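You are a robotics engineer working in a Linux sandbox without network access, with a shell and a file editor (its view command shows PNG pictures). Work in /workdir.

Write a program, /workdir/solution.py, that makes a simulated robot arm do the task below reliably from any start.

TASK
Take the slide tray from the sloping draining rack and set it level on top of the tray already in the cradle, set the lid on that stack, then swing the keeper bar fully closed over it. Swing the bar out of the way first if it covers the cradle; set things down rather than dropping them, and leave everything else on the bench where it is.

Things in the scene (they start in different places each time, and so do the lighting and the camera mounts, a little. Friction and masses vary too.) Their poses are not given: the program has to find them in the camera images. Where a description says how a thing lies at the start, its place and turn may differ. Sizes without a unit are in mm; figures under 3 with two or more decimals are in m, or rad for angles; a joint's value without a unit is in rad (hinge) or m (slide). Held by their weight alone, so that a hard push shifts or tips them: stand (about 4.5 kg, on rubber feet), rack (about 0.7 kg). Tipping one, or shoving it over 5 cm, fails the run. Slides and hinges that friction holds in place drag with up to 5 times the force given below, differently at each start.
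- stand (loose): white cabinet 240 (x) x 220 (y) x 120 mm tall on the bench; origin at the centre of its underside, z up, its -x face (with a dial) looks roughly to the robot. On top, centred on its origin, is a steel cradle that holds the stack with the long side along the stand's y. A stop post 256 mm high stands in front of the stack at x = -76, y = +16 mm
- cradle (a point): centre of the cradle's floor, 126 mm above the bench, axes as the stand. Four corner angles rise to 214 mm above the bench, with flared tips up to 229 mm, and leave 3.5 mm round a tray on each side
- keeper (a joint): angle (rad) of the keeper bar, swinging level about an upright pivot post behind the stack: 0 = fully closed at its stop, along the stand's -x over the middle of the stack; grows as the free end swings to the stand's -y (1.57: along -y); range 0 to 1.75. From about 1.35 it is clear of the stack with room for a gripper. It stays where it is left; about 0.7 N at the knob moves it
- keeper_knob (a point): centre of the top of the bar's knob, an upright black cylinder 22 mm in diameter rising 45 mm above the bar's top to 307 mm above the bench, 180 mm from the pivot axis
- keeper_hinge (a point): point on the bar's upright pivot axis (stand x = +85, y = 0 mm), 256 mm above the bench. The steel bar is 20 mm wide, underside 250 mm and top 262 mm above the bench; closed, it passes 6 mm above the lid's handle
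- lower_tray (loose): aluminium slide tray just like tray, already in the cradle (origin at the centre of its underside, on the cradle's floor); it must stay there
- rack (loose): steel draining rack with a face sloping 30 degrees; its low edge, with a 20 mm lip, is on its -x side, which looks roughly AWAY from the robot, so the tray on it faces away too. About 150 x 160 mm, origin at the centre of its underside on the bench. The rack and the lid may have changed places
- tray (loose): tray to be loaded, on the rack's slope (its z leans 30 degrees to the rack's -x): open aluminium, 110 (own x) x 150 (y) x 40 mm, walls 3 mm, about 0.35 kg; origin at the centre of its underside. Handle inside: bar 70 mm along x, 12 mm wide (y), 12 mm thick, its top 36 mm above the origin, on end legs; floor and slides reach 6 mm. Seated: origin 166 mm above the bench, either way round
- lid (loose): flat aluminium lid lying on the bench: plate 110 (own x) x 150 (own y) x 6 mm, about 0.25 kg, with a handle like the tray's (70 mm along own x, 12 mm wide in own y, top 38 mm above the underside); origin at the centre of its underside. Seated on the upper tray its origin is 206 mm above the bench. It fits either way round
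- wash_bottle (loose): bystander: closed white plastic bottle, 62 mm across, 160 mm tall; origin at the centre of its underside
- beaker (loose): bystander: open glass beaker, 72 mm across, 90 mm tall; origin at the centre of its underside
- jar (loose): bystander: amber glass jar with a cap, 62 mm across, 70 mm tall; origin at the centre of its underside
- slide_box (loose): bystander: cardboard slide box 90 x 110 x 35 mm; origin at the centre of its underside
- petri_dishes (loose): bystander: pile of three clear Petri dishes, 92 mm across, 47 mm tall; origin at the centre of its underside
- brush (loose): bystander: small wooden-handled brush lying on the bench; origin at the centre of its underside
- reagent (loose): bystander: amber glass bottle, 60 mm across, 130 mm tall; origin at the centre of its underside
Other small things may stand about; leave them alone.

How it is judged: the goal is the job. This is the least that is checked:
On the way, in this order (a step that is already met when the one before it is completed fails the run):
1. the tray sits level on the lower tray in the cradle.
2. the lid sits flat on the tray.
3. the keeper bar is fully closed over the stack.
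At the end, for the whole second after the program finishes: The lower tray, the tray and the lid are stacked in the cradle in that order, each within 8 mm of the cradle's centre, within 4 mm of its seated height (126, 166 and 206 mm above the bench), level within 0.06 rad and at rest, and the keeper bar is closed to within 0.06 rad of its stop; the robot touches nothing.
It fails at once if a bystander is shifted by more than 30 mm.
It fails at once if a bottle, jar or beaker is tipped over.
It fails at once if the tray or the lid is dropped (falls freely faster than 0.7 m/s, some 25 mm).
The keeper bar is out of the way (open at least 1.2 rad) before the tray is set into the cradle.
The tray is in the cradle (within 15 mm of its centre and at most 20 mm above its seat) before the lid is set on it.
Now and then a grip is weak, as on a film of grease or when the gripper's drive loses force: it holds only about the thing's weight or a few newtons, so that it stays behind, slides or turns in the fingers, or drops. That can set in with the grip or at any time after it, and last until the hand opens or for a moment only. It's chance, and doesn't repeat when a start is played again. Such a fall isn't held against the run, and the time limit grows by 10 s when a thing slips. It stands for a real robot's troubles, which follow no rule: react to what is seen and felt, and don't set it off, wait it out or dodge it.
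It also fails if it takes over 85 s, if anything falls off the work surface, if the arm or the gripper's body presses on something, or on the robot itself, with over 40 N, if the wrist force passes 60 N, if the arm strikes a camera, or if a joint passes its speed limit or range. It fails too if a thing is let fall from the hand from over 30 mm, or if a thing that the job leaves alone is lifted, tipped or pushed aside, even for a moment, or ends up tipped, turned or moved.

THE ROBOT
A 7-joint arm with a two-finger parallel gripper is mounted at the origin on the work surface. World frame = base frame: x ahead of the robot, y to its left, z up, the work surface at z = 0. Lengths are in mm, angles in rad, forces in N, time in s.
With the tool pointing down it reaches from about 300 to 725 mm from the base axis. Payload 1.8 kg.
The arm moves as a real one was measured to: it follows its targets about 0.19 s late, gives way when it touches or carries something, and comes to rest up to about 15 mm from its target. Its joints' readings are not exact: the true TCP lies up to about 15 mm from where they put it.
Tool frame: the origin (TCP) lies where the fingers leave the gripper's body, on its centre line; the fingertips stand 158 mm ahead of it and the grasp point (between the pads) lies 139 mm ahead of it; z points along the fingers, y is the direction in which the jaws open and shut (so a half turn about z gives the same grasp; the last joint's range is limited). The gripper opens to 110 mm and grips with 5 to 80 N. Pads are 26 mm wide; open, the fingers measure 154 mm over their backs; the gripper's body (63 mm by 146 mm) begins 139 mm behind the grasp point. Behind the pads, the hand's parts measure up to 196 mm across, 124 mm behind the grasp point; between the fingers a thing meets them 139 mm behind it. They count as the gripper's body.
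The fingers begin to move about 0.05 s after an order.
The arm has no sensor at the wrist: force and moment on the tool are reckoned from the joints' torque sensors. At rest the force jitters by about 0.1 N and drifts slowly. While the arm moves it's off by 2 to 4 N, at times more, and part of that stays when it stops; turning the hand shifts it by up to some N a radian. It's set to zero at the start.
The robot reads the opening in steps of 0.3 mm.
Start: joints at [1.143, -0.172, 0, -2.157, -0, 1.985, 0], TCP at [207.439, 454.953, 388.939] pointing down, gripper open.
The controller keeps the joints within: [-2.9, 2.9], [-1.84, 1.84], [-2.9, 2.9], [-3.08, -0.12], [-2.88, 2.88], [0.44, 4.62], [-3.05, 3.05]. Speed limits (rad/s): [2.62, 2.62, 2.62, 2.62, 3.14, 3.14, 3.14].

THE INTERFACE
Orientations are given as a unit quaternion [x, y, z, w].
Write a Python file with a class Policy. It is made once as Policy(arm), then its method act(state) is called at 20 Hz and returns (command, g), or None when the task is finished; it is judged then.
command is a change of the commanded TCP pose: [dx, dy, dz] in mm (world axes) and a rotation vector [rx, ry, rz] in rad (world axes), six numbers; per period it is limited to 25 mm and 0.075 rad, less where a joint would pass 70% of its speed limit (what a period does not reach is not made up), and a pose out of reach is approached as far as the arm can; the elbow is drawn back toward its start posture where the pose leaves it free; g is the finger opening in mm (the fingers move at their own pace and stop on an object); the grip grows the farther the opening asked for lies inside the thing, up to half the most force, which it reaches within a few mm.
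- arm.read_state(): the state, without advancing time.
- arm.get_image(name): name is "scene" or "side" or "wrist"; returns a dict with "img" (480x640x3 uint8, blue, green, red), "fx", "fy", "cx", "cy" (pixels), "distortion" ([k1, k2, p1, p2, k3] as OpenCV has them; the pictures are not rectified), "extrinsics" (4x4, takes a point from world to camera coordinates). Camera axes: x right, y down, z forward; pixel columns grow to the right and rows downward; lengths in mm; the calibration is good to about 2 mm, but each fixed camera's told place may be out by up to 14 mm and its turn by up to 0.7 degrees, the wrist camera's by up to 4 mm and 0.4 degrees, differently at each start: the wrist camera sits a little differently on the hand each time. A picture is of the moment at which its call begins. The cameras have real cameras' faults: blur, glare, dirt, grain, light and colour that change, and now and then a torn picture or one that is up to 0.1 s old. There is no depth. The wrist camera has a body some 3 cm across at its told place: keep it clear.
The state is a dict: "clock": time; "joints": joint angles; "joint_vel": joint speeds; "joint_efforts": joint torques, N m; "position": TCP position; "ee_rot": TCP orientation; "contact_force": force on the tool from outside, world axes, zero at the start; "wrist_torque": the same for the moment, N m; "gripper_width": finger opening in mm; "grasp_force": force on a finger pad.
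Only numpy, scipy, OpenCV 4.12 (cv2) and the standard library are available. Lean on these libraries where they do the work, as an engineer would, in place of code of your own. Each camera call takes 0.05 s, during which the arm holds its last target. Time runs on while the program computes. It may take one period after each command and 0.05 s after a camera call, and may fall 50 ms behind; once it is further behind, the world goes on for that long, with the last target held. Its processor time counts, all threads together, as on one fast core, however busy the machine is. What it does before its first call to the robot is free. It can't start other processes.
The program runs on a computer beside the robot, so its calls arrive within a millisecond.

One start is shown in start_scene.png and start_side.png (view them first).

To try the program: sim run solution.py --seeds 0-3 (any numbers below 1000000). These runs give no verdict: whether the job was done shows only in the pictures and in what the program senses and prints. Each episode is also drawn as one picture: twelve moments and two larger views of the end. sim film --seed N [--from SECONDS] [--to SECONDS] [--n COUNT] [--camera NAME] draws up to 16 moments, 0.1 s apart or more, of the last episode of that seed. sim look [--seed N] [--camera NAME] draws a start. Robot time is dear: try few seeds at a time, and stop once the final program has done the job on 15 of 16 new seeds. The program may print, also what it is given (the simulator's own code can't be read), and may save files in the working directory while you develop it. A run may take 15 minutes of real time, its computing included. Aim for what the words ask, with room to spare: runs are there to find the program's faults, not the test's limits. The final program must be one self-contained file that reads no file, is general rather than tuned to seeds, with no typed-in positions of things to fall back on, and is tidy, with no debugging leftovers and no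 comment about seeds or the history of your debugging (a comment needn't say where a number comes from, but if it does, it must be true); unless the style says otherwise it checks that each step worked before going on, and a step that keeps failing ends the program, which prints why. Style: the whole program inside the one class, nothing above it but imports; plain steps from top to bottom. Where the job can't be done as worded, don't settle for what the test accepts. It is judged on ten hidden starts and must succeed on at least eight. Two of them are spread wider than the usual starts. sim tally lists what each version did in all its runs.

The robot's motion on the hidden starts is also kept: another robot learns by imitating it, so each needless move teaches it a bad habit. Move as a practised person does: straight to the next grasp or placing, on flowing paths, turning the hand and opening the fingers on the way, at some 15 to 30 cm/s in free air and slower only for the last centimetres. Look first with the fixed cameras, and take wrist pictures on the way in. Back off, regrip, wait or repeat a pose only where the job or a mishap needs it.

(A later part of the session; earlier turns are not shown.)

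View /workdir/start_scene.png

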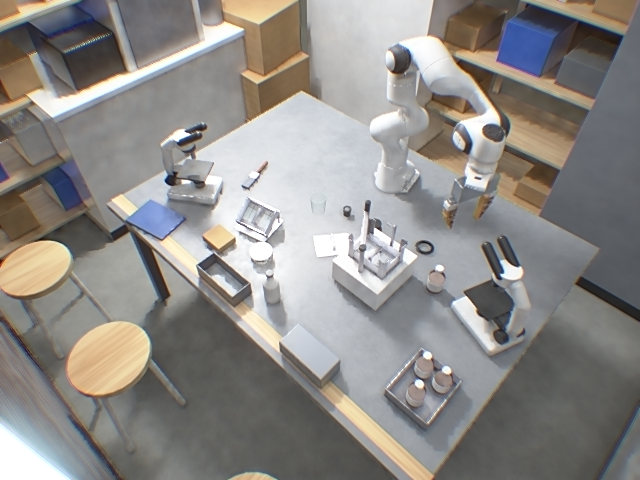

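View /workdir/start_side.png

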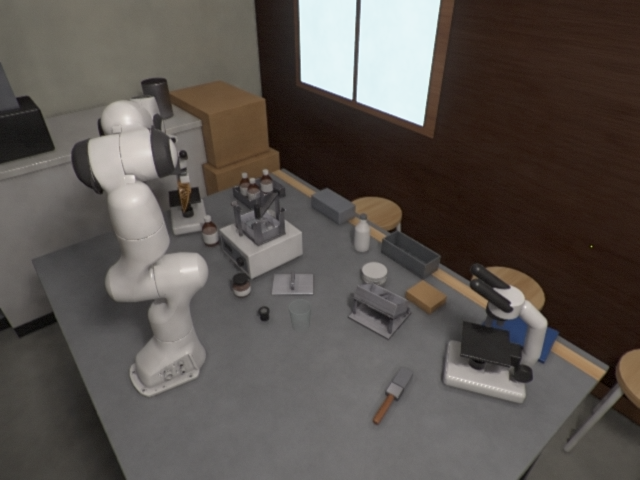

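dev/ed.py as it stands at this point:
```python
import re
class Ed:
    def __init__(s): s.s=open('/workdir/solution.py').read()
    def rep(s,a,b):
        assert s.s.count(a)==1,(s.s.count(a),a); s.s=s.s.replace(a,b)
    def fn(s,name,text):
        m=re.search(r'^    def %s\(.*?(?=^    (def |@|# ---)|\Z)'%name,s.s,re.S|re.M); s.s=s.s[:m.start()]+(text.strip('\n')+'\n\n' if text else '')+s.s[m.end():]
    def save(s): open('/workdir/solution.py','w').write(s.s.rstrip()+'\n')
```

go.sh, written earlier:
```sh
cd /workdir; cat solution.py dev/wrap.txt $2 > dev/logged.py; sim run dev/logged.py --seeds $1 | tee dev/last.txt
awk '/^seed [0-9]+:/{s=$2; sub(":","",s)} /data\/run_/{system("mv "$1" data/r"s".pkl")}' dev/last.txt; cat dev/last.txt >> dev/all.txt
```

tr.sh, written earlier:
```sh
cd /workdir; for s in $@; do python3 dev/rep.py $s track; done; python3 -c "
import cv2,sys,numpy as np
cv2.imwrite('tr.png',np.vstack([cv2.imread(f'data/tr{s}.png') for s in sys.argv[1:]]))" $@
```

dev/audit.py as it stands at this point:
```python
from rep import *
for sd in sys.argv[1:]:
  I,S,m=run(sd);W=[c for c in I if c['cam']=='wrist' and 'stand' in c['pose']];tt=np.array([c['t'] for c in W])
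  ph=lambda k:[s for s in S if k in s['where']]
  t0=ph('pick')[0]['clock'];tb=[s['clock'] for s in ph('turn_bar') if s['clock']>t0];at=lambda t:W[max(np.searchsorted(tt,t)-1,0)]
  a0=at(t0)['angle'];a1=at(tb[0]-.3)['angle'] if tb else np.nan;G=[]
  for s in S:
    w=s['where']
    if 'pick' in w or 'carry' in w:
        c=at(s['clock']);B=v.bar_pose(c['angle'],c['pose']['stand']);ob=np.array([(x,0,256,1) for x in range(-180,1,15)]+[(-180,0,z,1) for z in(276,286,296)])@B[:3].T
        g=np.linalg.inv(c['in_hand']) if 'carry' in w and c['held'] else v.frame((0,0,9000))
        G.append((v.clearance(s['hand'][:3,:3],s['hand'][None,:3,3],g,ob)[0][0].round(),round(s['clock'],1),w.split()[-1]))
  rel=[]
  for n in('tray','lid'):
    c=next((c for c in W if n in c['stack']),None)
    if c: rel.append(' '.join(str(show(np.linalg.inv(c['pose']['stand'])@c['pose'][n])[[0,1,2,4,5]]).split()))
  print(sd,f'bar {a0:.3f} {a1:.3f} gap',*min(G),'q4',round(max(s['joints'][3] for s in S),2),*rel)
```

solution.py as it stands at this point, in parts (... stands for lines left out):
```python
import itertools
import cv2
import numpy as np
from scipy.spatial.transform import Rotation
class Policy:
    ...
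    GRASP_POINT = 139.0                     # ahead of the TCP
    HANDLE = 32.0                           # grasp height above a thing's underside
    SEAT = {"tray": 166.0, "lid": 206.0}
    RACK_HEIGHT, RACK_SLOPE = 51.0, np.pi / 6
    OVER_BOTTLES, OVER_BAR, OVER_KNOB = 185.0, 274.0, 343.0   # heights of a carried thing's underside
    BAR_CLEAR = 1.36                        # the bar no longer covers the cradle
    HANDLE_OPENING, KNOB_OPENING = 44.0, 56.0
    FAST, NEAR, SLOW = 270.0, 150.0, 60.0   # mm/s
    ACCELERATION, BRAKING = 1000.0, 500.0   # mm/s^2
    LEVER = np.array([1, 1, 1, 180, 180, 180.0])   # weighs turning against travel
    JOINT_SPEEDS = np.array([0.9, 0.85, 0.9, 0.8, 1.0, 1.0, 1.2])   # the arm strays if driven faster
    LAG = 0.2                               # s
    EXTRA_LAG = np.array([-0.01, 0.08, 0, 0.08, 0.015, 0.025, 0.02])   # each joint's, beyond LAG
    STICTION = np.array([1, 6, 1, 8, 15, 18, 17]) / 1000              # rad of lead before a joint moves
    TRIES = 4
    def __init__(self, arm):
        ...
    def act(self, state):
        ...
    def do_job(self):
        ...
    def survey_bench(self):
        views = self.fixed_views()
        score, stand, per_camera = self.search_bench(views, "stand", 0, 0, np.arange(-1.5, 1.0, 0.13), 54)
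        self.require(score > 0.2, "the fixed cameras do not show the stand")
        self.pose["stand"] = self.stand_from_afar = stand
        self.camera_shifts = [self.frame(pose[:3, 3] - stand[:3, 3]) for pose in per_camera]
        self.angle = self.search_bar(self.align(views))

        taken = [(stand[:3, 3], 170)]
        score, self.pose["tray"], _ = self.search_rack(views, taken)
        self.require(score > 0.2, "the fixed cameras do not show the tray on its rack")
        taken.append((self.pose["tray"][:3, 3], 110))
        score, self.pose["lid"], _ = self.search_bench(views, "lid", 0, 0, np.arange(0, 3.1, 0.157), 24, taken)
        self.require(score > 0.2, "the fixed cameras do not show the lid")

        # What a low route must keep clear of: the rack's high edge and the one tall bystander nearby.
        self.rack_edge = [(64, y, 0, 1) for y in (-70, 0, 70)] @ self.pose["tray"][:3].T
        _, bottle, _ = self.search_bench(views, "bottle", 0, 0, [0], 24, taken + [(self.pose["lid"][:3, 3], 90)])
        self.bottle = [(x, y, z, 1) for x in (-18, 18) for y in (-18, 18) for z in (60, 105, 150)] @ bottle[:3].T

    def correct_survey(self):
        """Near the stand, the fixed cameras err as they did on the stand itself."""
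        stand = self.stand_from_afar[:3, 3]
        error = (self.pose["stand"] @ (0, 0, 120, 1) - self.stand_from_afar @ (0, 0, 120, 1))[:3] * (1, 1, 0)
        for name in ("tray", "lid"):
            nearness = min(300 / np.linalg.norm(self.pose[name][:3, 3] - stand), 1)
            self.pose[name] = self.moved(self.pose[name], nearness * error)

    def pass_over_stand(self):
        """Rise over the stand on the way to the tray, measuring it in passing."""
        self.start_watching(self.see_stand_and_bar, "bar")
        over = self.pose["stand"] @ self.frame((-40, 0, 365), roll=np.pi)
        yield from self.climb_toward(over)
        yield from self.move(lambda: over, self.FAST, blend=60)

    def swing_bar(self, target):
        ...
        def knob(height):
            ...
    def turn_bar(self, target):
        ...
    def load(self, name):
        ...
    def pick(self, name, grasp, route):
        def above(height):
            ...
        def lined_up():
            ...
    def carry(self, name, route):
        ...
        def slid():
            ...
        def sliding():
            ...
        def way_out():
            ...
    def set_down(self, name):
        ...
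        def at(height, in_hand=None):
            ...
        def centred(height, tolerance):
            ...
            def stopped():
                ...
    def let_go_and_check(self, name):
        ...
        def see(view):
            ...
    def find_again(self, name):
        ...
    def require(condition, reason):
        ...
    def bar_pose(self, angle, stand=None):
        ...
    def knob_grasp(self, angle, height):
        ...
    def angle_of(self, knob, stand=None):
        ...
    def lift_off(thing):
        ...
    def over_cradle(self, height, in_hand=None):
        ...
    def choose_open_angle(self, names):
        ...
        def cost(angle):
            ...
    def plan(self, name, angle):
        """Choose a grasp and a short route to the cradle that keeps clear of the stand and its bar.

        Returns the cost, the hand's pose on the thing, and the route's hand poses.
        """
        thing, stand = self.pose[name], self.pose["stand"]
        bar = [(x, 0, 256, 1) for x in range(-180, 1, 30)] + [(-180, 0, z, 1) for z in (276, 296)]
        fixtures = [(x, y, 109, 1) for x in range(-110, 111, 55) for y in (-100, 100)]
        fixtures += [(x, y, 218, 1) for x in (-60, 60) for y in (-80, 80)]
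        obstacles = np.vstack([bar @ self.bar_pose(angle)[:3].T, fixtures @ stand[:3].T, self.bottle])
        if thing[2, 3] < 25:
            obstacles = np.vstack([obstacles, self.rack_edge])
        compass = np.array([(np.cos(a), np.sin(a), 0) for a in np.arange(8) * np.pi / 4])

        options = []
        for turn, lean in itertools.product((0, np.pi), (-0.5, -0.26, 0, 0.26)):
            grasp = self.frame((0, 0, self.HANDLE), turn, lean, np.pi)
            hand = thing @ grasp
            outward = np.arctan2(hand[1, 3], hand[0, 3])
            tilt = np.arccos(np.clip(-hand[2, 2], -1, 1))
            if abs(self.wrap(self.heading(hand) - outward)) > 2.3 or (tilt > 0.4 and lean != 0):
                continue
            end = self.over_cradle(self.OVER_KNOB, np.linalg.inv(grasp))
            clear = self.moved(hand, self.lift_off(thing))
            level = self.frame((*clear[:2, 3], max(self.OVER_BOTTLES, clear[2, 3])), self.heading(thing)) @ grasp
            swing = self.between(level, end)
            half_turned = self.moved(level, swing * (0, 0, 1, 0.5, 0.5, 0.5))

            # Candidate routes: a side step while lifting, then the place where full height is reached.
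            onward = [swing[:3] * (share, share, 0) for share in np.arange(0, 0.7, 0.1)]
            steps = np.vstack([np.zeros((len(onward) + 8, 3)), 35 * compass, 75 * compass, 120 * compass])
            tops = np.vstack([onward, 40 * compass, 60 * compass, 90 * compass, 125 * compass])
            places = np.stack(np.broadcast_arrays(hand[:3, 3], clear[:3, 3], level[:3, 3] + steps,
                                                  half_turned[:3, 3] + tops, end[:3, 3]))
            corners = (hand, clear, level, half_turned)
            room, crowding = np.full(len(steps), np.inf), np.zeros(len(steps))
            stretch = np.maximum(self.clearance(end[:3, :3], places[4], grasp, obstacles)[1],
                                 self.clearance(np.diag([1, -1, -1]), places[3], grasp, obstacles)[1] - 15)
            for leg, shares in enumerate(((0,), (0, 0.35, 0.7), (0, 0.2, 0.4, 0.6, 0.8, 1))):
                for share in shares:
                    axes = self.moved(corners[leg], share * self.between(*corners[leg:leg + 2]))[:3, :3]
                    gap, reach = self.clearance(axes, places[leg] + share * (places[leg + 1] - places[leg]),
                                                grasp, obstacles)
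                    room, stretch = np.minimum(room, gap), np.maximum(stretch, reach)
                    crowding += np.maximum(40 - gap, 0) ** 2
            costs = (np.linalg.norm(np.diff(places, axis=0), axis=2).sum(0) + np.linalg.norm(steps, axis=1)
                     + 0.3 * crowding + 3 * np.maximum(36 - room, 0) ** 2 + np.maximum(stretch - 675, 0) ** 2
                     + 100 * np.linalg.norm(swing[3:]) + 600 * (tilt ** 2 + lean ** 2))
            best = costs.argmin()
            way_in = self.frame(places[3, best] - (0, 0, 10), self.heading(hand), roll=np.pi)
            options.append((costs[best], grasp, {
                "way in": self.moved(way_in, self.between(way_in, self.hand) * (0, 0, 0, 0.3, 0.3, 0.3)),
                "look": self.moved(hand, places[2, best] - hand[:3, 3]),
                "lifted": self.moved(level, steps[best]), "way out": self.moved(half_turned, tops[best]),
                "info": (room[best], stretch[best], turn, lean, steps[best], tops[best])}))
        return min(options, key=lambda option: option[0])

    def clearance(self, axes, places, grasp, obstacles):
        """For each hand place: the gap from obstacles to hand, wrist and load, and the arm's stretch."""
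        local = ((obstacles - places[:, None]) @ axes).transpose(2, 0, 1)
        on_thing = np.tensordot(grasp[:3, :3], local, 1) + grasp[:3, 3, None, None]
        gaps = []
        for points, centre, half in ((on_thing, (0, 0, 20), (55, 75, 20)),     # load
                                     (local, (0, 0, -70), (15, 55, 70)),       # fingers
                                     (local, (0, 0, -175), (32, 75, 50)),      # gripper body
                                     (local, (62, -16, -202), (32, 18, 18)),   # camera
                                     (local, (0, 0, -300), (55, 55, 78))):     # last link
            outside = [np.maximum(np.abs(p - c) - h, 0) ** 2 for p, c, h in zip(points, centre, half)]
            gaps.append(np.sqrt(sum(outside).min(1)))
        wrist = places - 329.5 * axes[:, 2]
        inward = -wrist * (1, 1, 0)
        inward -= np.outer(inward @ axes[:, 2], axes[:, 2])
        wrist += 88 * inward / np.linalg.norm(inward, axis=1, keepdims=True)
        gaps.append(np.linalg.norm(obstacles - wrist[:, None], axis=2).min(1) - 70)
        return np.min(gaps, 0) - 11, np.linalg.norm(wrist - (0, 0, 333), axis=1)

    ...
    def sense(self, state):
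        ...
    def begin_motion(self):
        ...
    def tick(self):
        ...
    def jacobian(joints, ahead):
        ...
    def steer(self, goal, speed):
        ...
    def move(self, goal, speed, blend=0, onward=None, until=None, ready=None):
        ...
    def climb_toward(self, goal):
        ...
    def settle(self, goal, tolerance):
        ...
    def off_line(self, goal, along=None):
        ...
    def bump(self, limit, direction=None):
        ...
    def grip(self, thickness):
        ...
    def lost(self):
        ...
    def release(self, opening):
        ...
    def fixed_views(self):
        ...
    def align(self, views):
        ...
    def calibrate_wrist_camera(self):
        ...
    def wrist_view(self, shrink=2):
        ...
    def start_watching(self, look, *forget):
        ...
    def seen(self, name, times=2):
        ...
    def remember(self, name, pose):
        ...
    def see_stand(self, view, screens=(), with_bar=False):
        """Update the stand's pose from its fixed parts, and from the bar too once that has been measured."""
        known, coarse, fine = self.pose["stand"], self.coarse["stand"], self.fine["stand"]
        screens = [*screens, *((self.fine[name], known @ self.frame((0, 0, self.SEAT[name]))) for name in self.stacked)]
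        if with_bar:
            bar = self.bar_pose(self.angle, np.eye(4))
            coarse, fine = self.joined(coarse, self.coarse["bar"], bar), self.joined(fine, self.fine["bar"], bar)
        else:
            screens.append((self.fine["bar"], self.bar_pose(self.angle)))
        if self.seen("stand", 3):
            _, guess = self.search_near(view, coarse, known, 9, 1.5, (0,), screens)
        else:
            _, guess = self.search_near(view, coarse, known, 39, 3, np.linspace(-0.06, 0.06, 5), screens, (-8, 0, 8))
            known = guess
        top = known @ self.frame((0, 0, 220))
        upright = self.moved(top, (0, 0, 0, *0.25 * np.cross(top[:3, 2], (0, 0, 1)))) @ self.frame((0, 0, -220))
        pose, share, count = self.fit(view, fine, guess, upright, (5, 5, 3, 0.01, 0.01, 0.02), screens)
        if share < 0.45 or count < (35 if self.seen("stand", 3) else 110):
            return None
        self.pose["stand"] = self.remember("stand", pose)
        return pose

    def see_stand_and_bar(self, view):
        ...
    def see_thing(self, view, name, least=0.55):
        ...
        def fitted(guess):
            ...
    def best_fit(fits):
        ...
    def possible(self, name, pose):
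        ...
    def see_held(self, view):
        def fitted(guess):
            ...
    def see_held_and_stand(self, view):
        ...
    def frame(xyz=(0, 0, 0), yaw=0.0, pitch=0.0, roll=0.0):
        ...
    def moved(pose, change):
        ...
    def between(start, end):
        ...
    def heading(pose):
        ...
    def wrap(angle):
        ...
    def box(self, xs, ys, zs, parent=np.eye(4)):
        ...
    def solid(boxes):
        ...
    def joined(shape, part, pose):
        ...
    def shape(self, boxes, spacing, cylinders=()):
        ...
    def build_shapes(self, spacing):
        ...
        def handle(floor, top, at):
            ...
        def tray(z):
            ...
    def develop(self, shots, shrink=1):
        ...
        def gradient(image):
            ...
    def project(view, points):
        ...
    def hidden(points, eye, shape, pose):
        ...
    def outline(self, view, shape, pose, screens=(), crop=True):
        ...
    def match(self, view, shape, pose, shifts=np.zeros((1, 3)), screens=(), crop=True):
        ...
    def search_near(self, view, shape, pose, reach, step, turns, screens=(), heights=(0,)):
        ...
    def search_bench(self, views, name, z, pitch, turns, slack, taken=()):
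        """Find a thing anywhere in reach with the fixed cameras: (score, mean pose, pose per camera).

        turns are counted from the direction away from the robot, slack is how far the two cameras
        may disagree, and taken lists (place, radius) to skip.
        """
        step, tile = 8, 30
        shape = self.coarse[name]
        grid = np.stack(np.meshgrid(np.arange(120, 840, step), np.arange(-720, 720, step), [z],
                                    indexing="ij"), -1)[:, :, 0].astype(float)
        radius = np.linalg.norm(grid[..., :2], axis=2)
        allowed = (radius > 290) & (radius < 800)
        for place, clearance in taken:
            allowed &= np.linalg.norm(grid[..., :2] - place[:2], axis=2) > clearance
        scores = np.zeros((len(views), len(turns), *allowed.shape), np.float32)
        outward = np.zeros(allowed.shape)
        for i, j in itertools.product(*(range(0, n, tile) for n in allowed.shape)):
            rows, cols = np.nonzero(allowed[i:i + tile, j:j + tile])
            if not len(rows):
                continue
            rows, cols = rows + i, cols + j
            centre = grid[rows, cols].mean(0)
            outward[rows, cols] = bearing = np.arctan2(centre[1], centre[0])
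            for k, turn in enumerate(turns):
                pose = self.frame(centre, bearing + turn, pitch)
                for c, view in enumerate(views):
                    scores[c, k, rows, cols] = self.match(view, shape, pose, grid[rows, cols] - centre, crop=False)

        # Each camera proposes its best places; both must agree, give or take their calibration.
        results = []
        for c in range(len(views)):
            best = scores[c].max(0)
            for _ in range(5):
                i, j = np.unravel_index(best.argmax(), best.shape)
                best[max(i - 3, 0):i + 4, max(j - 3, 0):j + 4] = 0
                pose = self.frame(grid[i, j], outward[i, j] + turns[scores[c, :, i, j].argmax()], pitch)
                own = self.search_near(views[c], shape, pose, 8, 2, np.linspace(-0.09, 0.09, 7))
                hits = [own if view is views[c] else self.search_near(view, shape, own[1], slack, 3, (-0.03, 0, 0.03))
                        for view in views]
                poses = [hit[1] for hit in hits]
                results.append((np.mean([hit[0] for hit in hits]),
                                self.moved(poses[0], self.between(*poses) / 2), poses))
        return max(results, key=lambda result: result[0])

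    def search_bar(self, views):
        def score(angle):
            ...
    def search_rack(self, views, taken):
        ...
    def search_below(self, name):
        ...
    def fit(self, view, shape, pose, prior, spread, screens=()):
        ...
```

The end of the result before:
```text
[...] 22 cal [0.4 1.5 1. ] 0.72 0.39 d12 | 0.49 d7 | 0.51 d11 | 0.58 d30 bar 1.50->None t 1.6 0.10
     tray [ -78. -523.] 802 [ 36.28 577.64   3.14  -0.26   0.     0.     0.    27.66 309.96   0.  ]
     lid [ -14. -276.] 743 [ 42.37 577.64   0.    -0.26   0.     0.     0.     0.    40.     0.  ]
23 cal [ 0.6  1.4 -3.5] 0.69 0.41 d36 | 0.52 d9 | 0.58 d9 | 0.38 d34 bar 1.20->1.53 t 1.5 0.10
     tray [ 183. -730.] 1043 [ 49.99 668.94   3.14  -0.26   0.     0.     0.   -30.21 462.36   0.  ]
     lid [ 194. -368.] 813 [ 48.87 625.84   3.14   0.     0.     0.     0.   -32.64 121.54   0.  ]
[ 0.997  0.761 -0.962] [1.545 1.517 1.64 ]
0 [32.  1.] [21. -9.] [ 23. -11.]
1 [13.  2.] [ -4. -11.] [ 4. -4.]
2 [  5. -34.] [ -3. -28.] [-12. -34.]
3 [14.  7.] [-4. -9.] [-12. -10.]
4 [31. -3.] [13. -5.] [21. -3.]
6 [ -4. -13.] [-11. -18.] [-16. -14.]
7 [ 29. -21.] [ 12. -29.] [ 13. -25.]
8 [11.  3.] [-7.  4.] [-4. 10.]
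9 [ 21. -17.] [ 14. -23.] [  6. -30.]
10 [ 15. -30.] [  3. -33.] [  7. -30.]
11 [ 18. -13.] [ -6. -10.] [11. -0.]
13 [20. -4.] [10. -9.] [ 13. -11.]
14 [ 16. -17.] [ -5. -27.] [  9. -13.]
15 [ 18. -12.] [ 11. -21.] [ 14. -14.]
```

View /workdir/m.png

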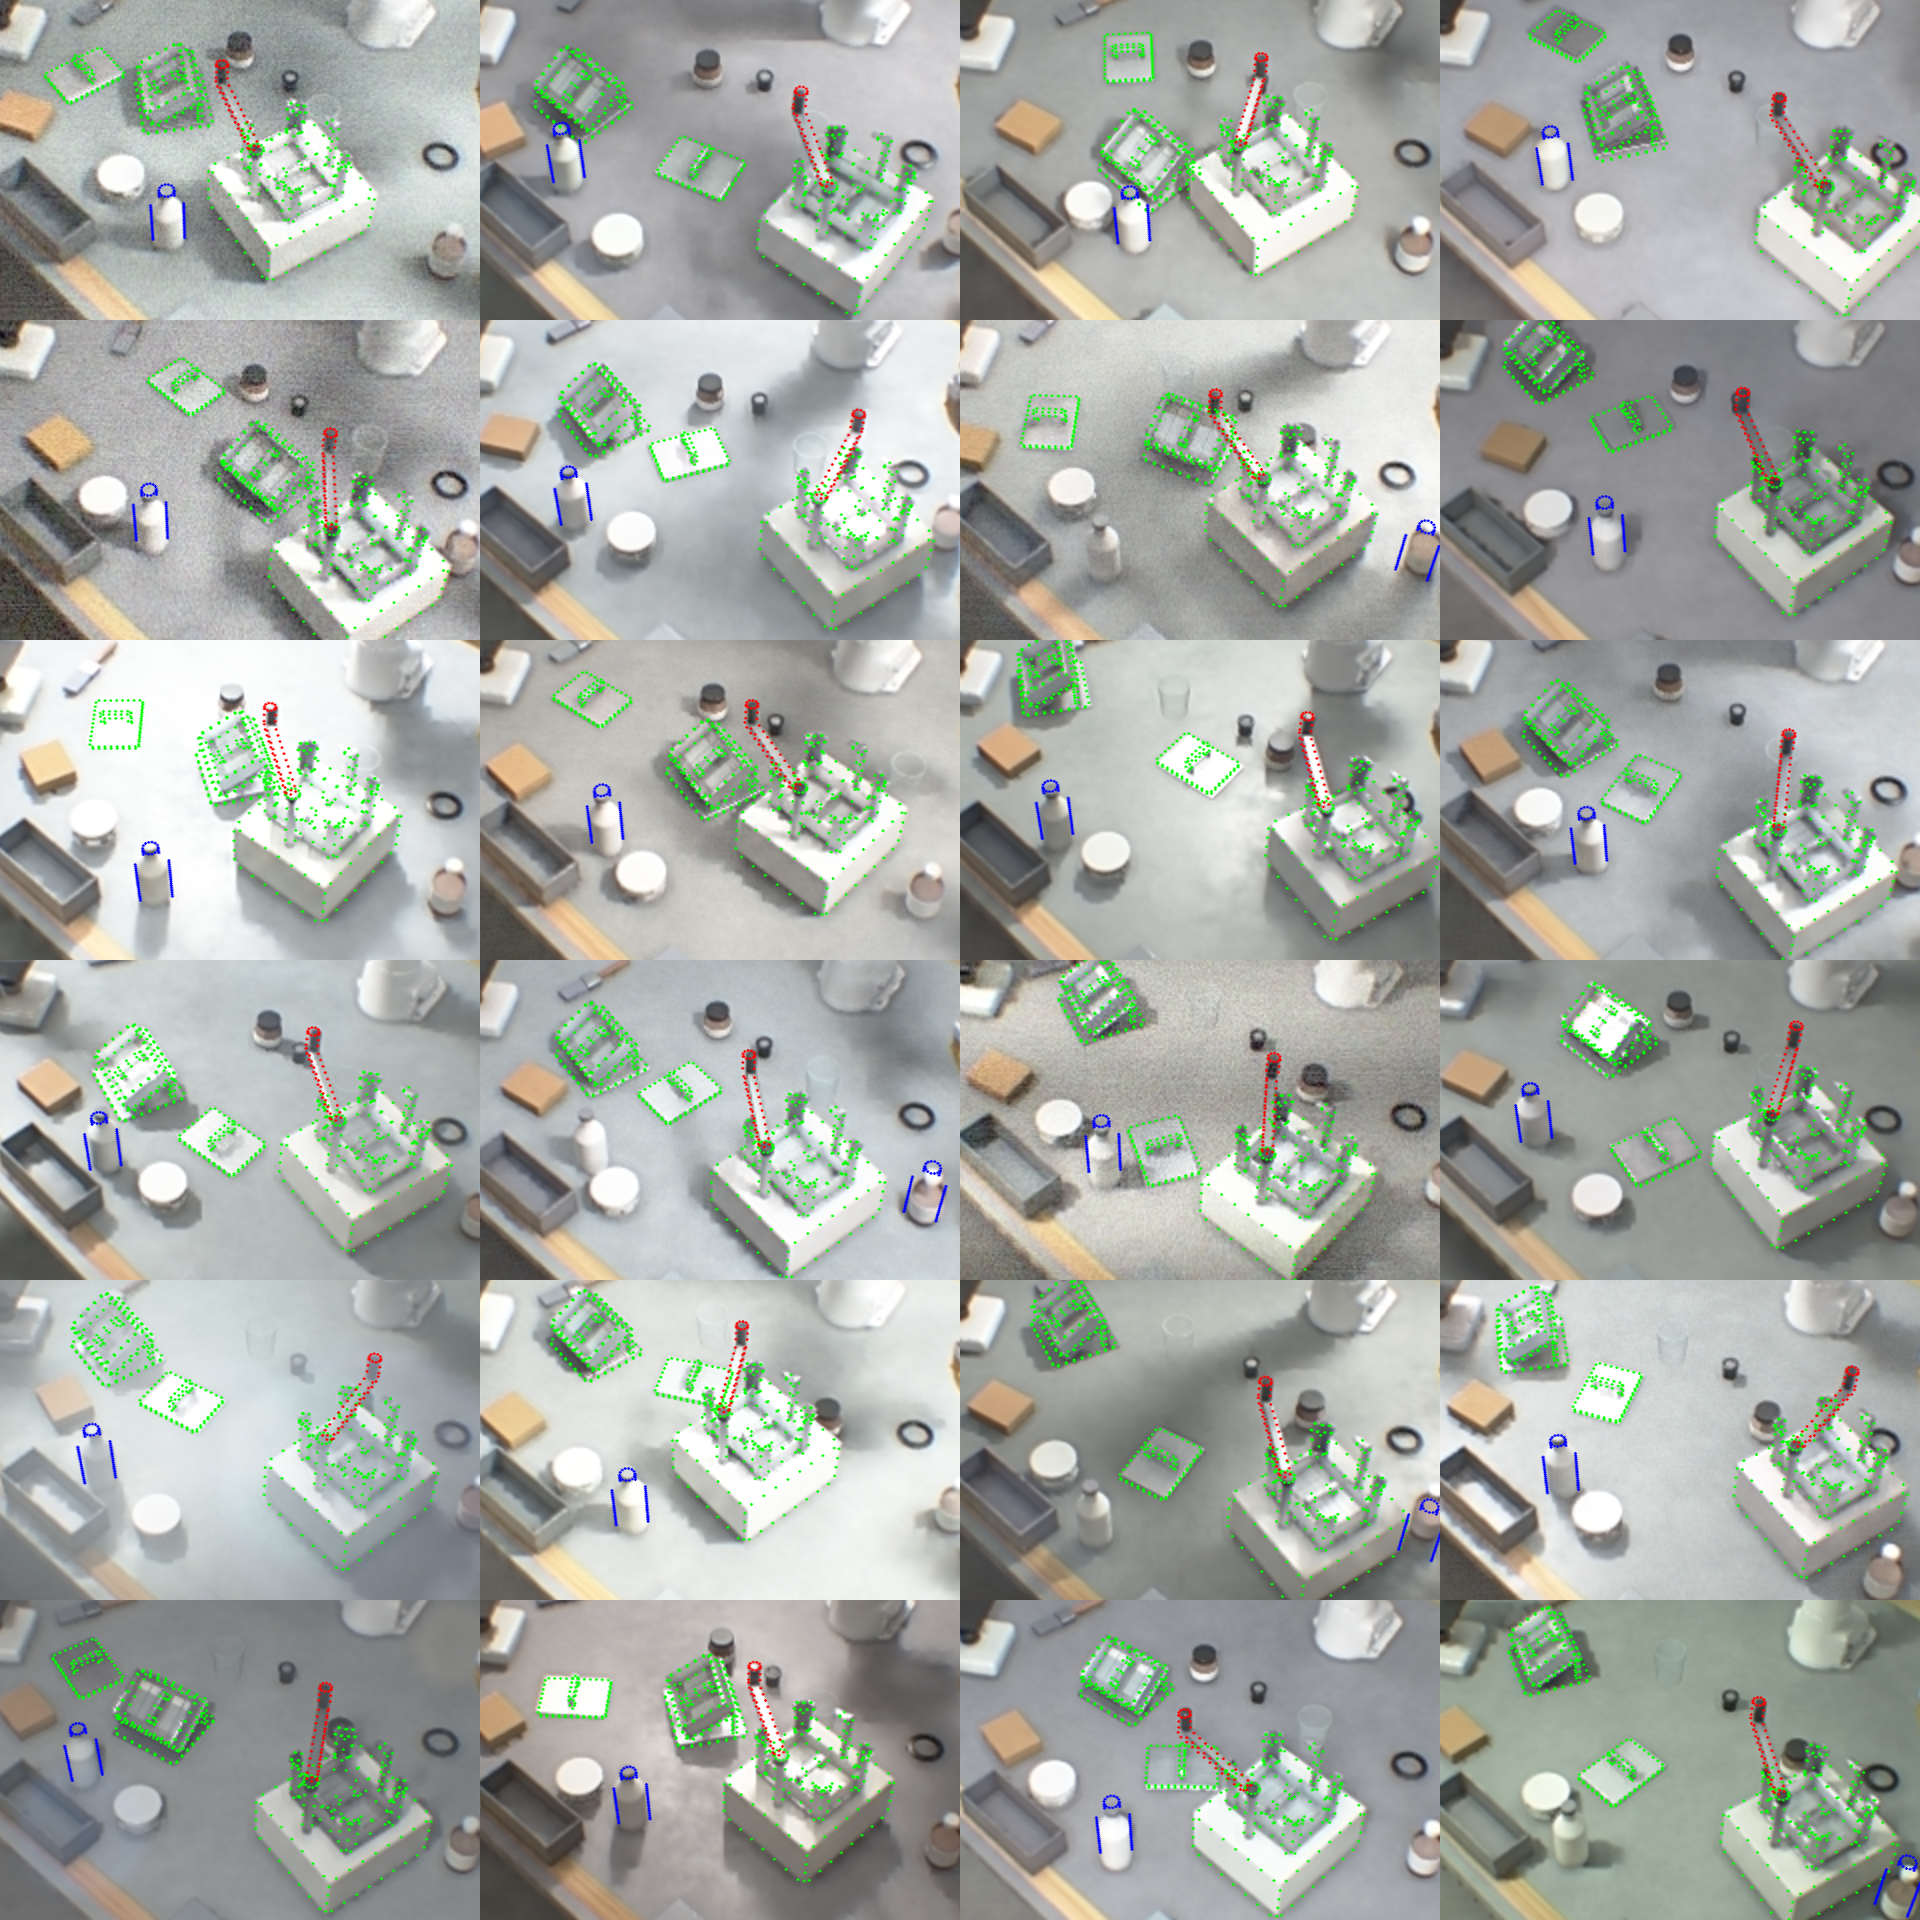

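```bash
cd /workdir; export OMP_NUM_THREADS=1; python3 - <<'E'
import sys;sys.path.insert(0,'dev')
from ed import *
e=Ed()
a=e.s.index('        # What a low route');b=e.s.index('    def pass_over_stand')
e.s=e.s[:a]+'''        # Points that a low route must keep clear of: the rack's high edge and the two bottles.
        self.rack_edge = [(64, y, 0, 1) for y in (-70, 0, 70)] @ self.pose["tray"][:3].T
        self.bottles = np.zeros((0, 3))
        taken.append((self.pose["lid"][:3, 3], 90))
        for _ in range(2):
            place = self.search_bench(views, "bottle", 0, 0, [0], 24, taken)[1][:3, 3]
            self.bottles = np.vstack([self.bottles, place + list(itertools.product((-16, 16), (-16, 16), (60, 105, 150)))])
            taken.append((place, 70))

    def correct_survey(self):
        """The fixed cameras err on everything much as the wrist camera shows they did on the stand."""
        error = ((self.pose["stand"] - self.stand_from_afar) @ (0, 0, 250, 1))[:3] * (1, 1, 0)
        for name in ("tray", "lid"):
            self.pose[name] = self.moved(self.pose[name], error)
        self.rack_edge += error
        self.bottles += error

'''+e.s[b:]
e.rep('self.bottle])','self.bottles])');e.rep('radius < 800','radius < 830');e.rep('known, 39, 3,','known, 51, 3,')
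e.rep('return np.min(gaps, 0) - 11,','return np.array([gaps[0], np.min(gaps[1:], 0)]) - 11,')
e.rep("the gap from obstacles to hand, wrist and load, and the arm's stretch","the gaps from obstacles to the load and to the robot, and the arm's stretch")
e.rep('room, crowding = np.full(len(steps), np.inf), np.zeros(len(steps))','room, crowding = np.inf, 0')
e.rep('+ 0.3 * crowding + 3 * np.maximum(36 - room, 0) ** 2 +','+ (0.3 * crowding + 2.5 * np.maximum(36 - room, 0) ** 2).sum(0) +')
e.rep(''',
                "info": (room[best], stretch[best], turn, lean, steps[best], tops[best])}''','}')
e.save()
E
sed -i 's/ob)\[0\]\[0\].round()/ob)[0].min().round()/' dev/audit.py
bash dev/go.sh 2,14,100,101 | grep -v 'data/\|printed\|drawn'; python3 dev/audit.py 2 14 100 101; bash dev/tr.sh 2 14 100 101
```

View /workdir/tr.png

```text
seed 2: ran (37.19 s, 1.84 s of it while the program computed)
  peaks (forces smoothed over 0.04 s; joint_speed as a share of its limit): {'wrist_N': 7.62, 'joint_speed': 0.43}
    The tray caught 40 mm above its seat; lifting it to try again.
    Done at 35.9 s: tray and lid seated, bar at -0.002 rad.
seed 14: ran (39.68 s, 1.82 s of it while the program computed)
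  peaks (forces smoothed over 0.04 s; joint_speed as a share of its limit): {'wrist_N': 8.36, 'joint_speed': 0.43}
    The tray slipped out of the fingers.
    The tray is not seated at 13.2 s; taking it again.
    Done at 38.4 s: tray and lid seated, bar at 0.001 rad.
seed 100: ran (36.08 s, 1.88 s of it while the program computed)
  peaks (forces smoothed over 0.04 s; joint_speed as a share of its limit): {'wrist_N': 8.73, 'joint_speed': 0.43}
    Done at 34.8 s: tray and lid seated, bar at 0.001 rad.
seed 101: ran (37.34 s, 1.89 s of it while the program computed)
  peaks (forces smoothed over 0.04 s; joint_speed as a share of its limit): {'wrist_N': 6.96, 'joint_speed': 0.47}
    Done at 36.0 s: tray and lid seated, bar at -0.000 rad.
4 run
2 bar 1.520 1.548 gap 20.0 7.2 pick:188 q4 -0.84 [ 0.6 -0.4 166.1 0.016 0.003] [ 0.5 1. 202.7 -0.006 -0.012]
14 bar 1.696 1.717 gap 19.0 24.9 pick:192 q4 -0.8 [ 1.6 0.4 165.2 -0.002 -0.001] [ 2. 0.3 204.1 -0.008 -0.014]
100 bar 1.525 1.538 gap 20.0 7.0 pick:188 q4 -1.44 [ 0.3 3.1 166.6 0.001 0.018] [ -0.8 -1.2 202. -0.003 0.015]
101 bar 1.535 1.543 gap 18.0 7.6 pick:188 q4 -1.28 [ 2.8 1.2 165. 0.004 -0.004] [ 1.6 -0.5 204.5 0.009 0.001]
```

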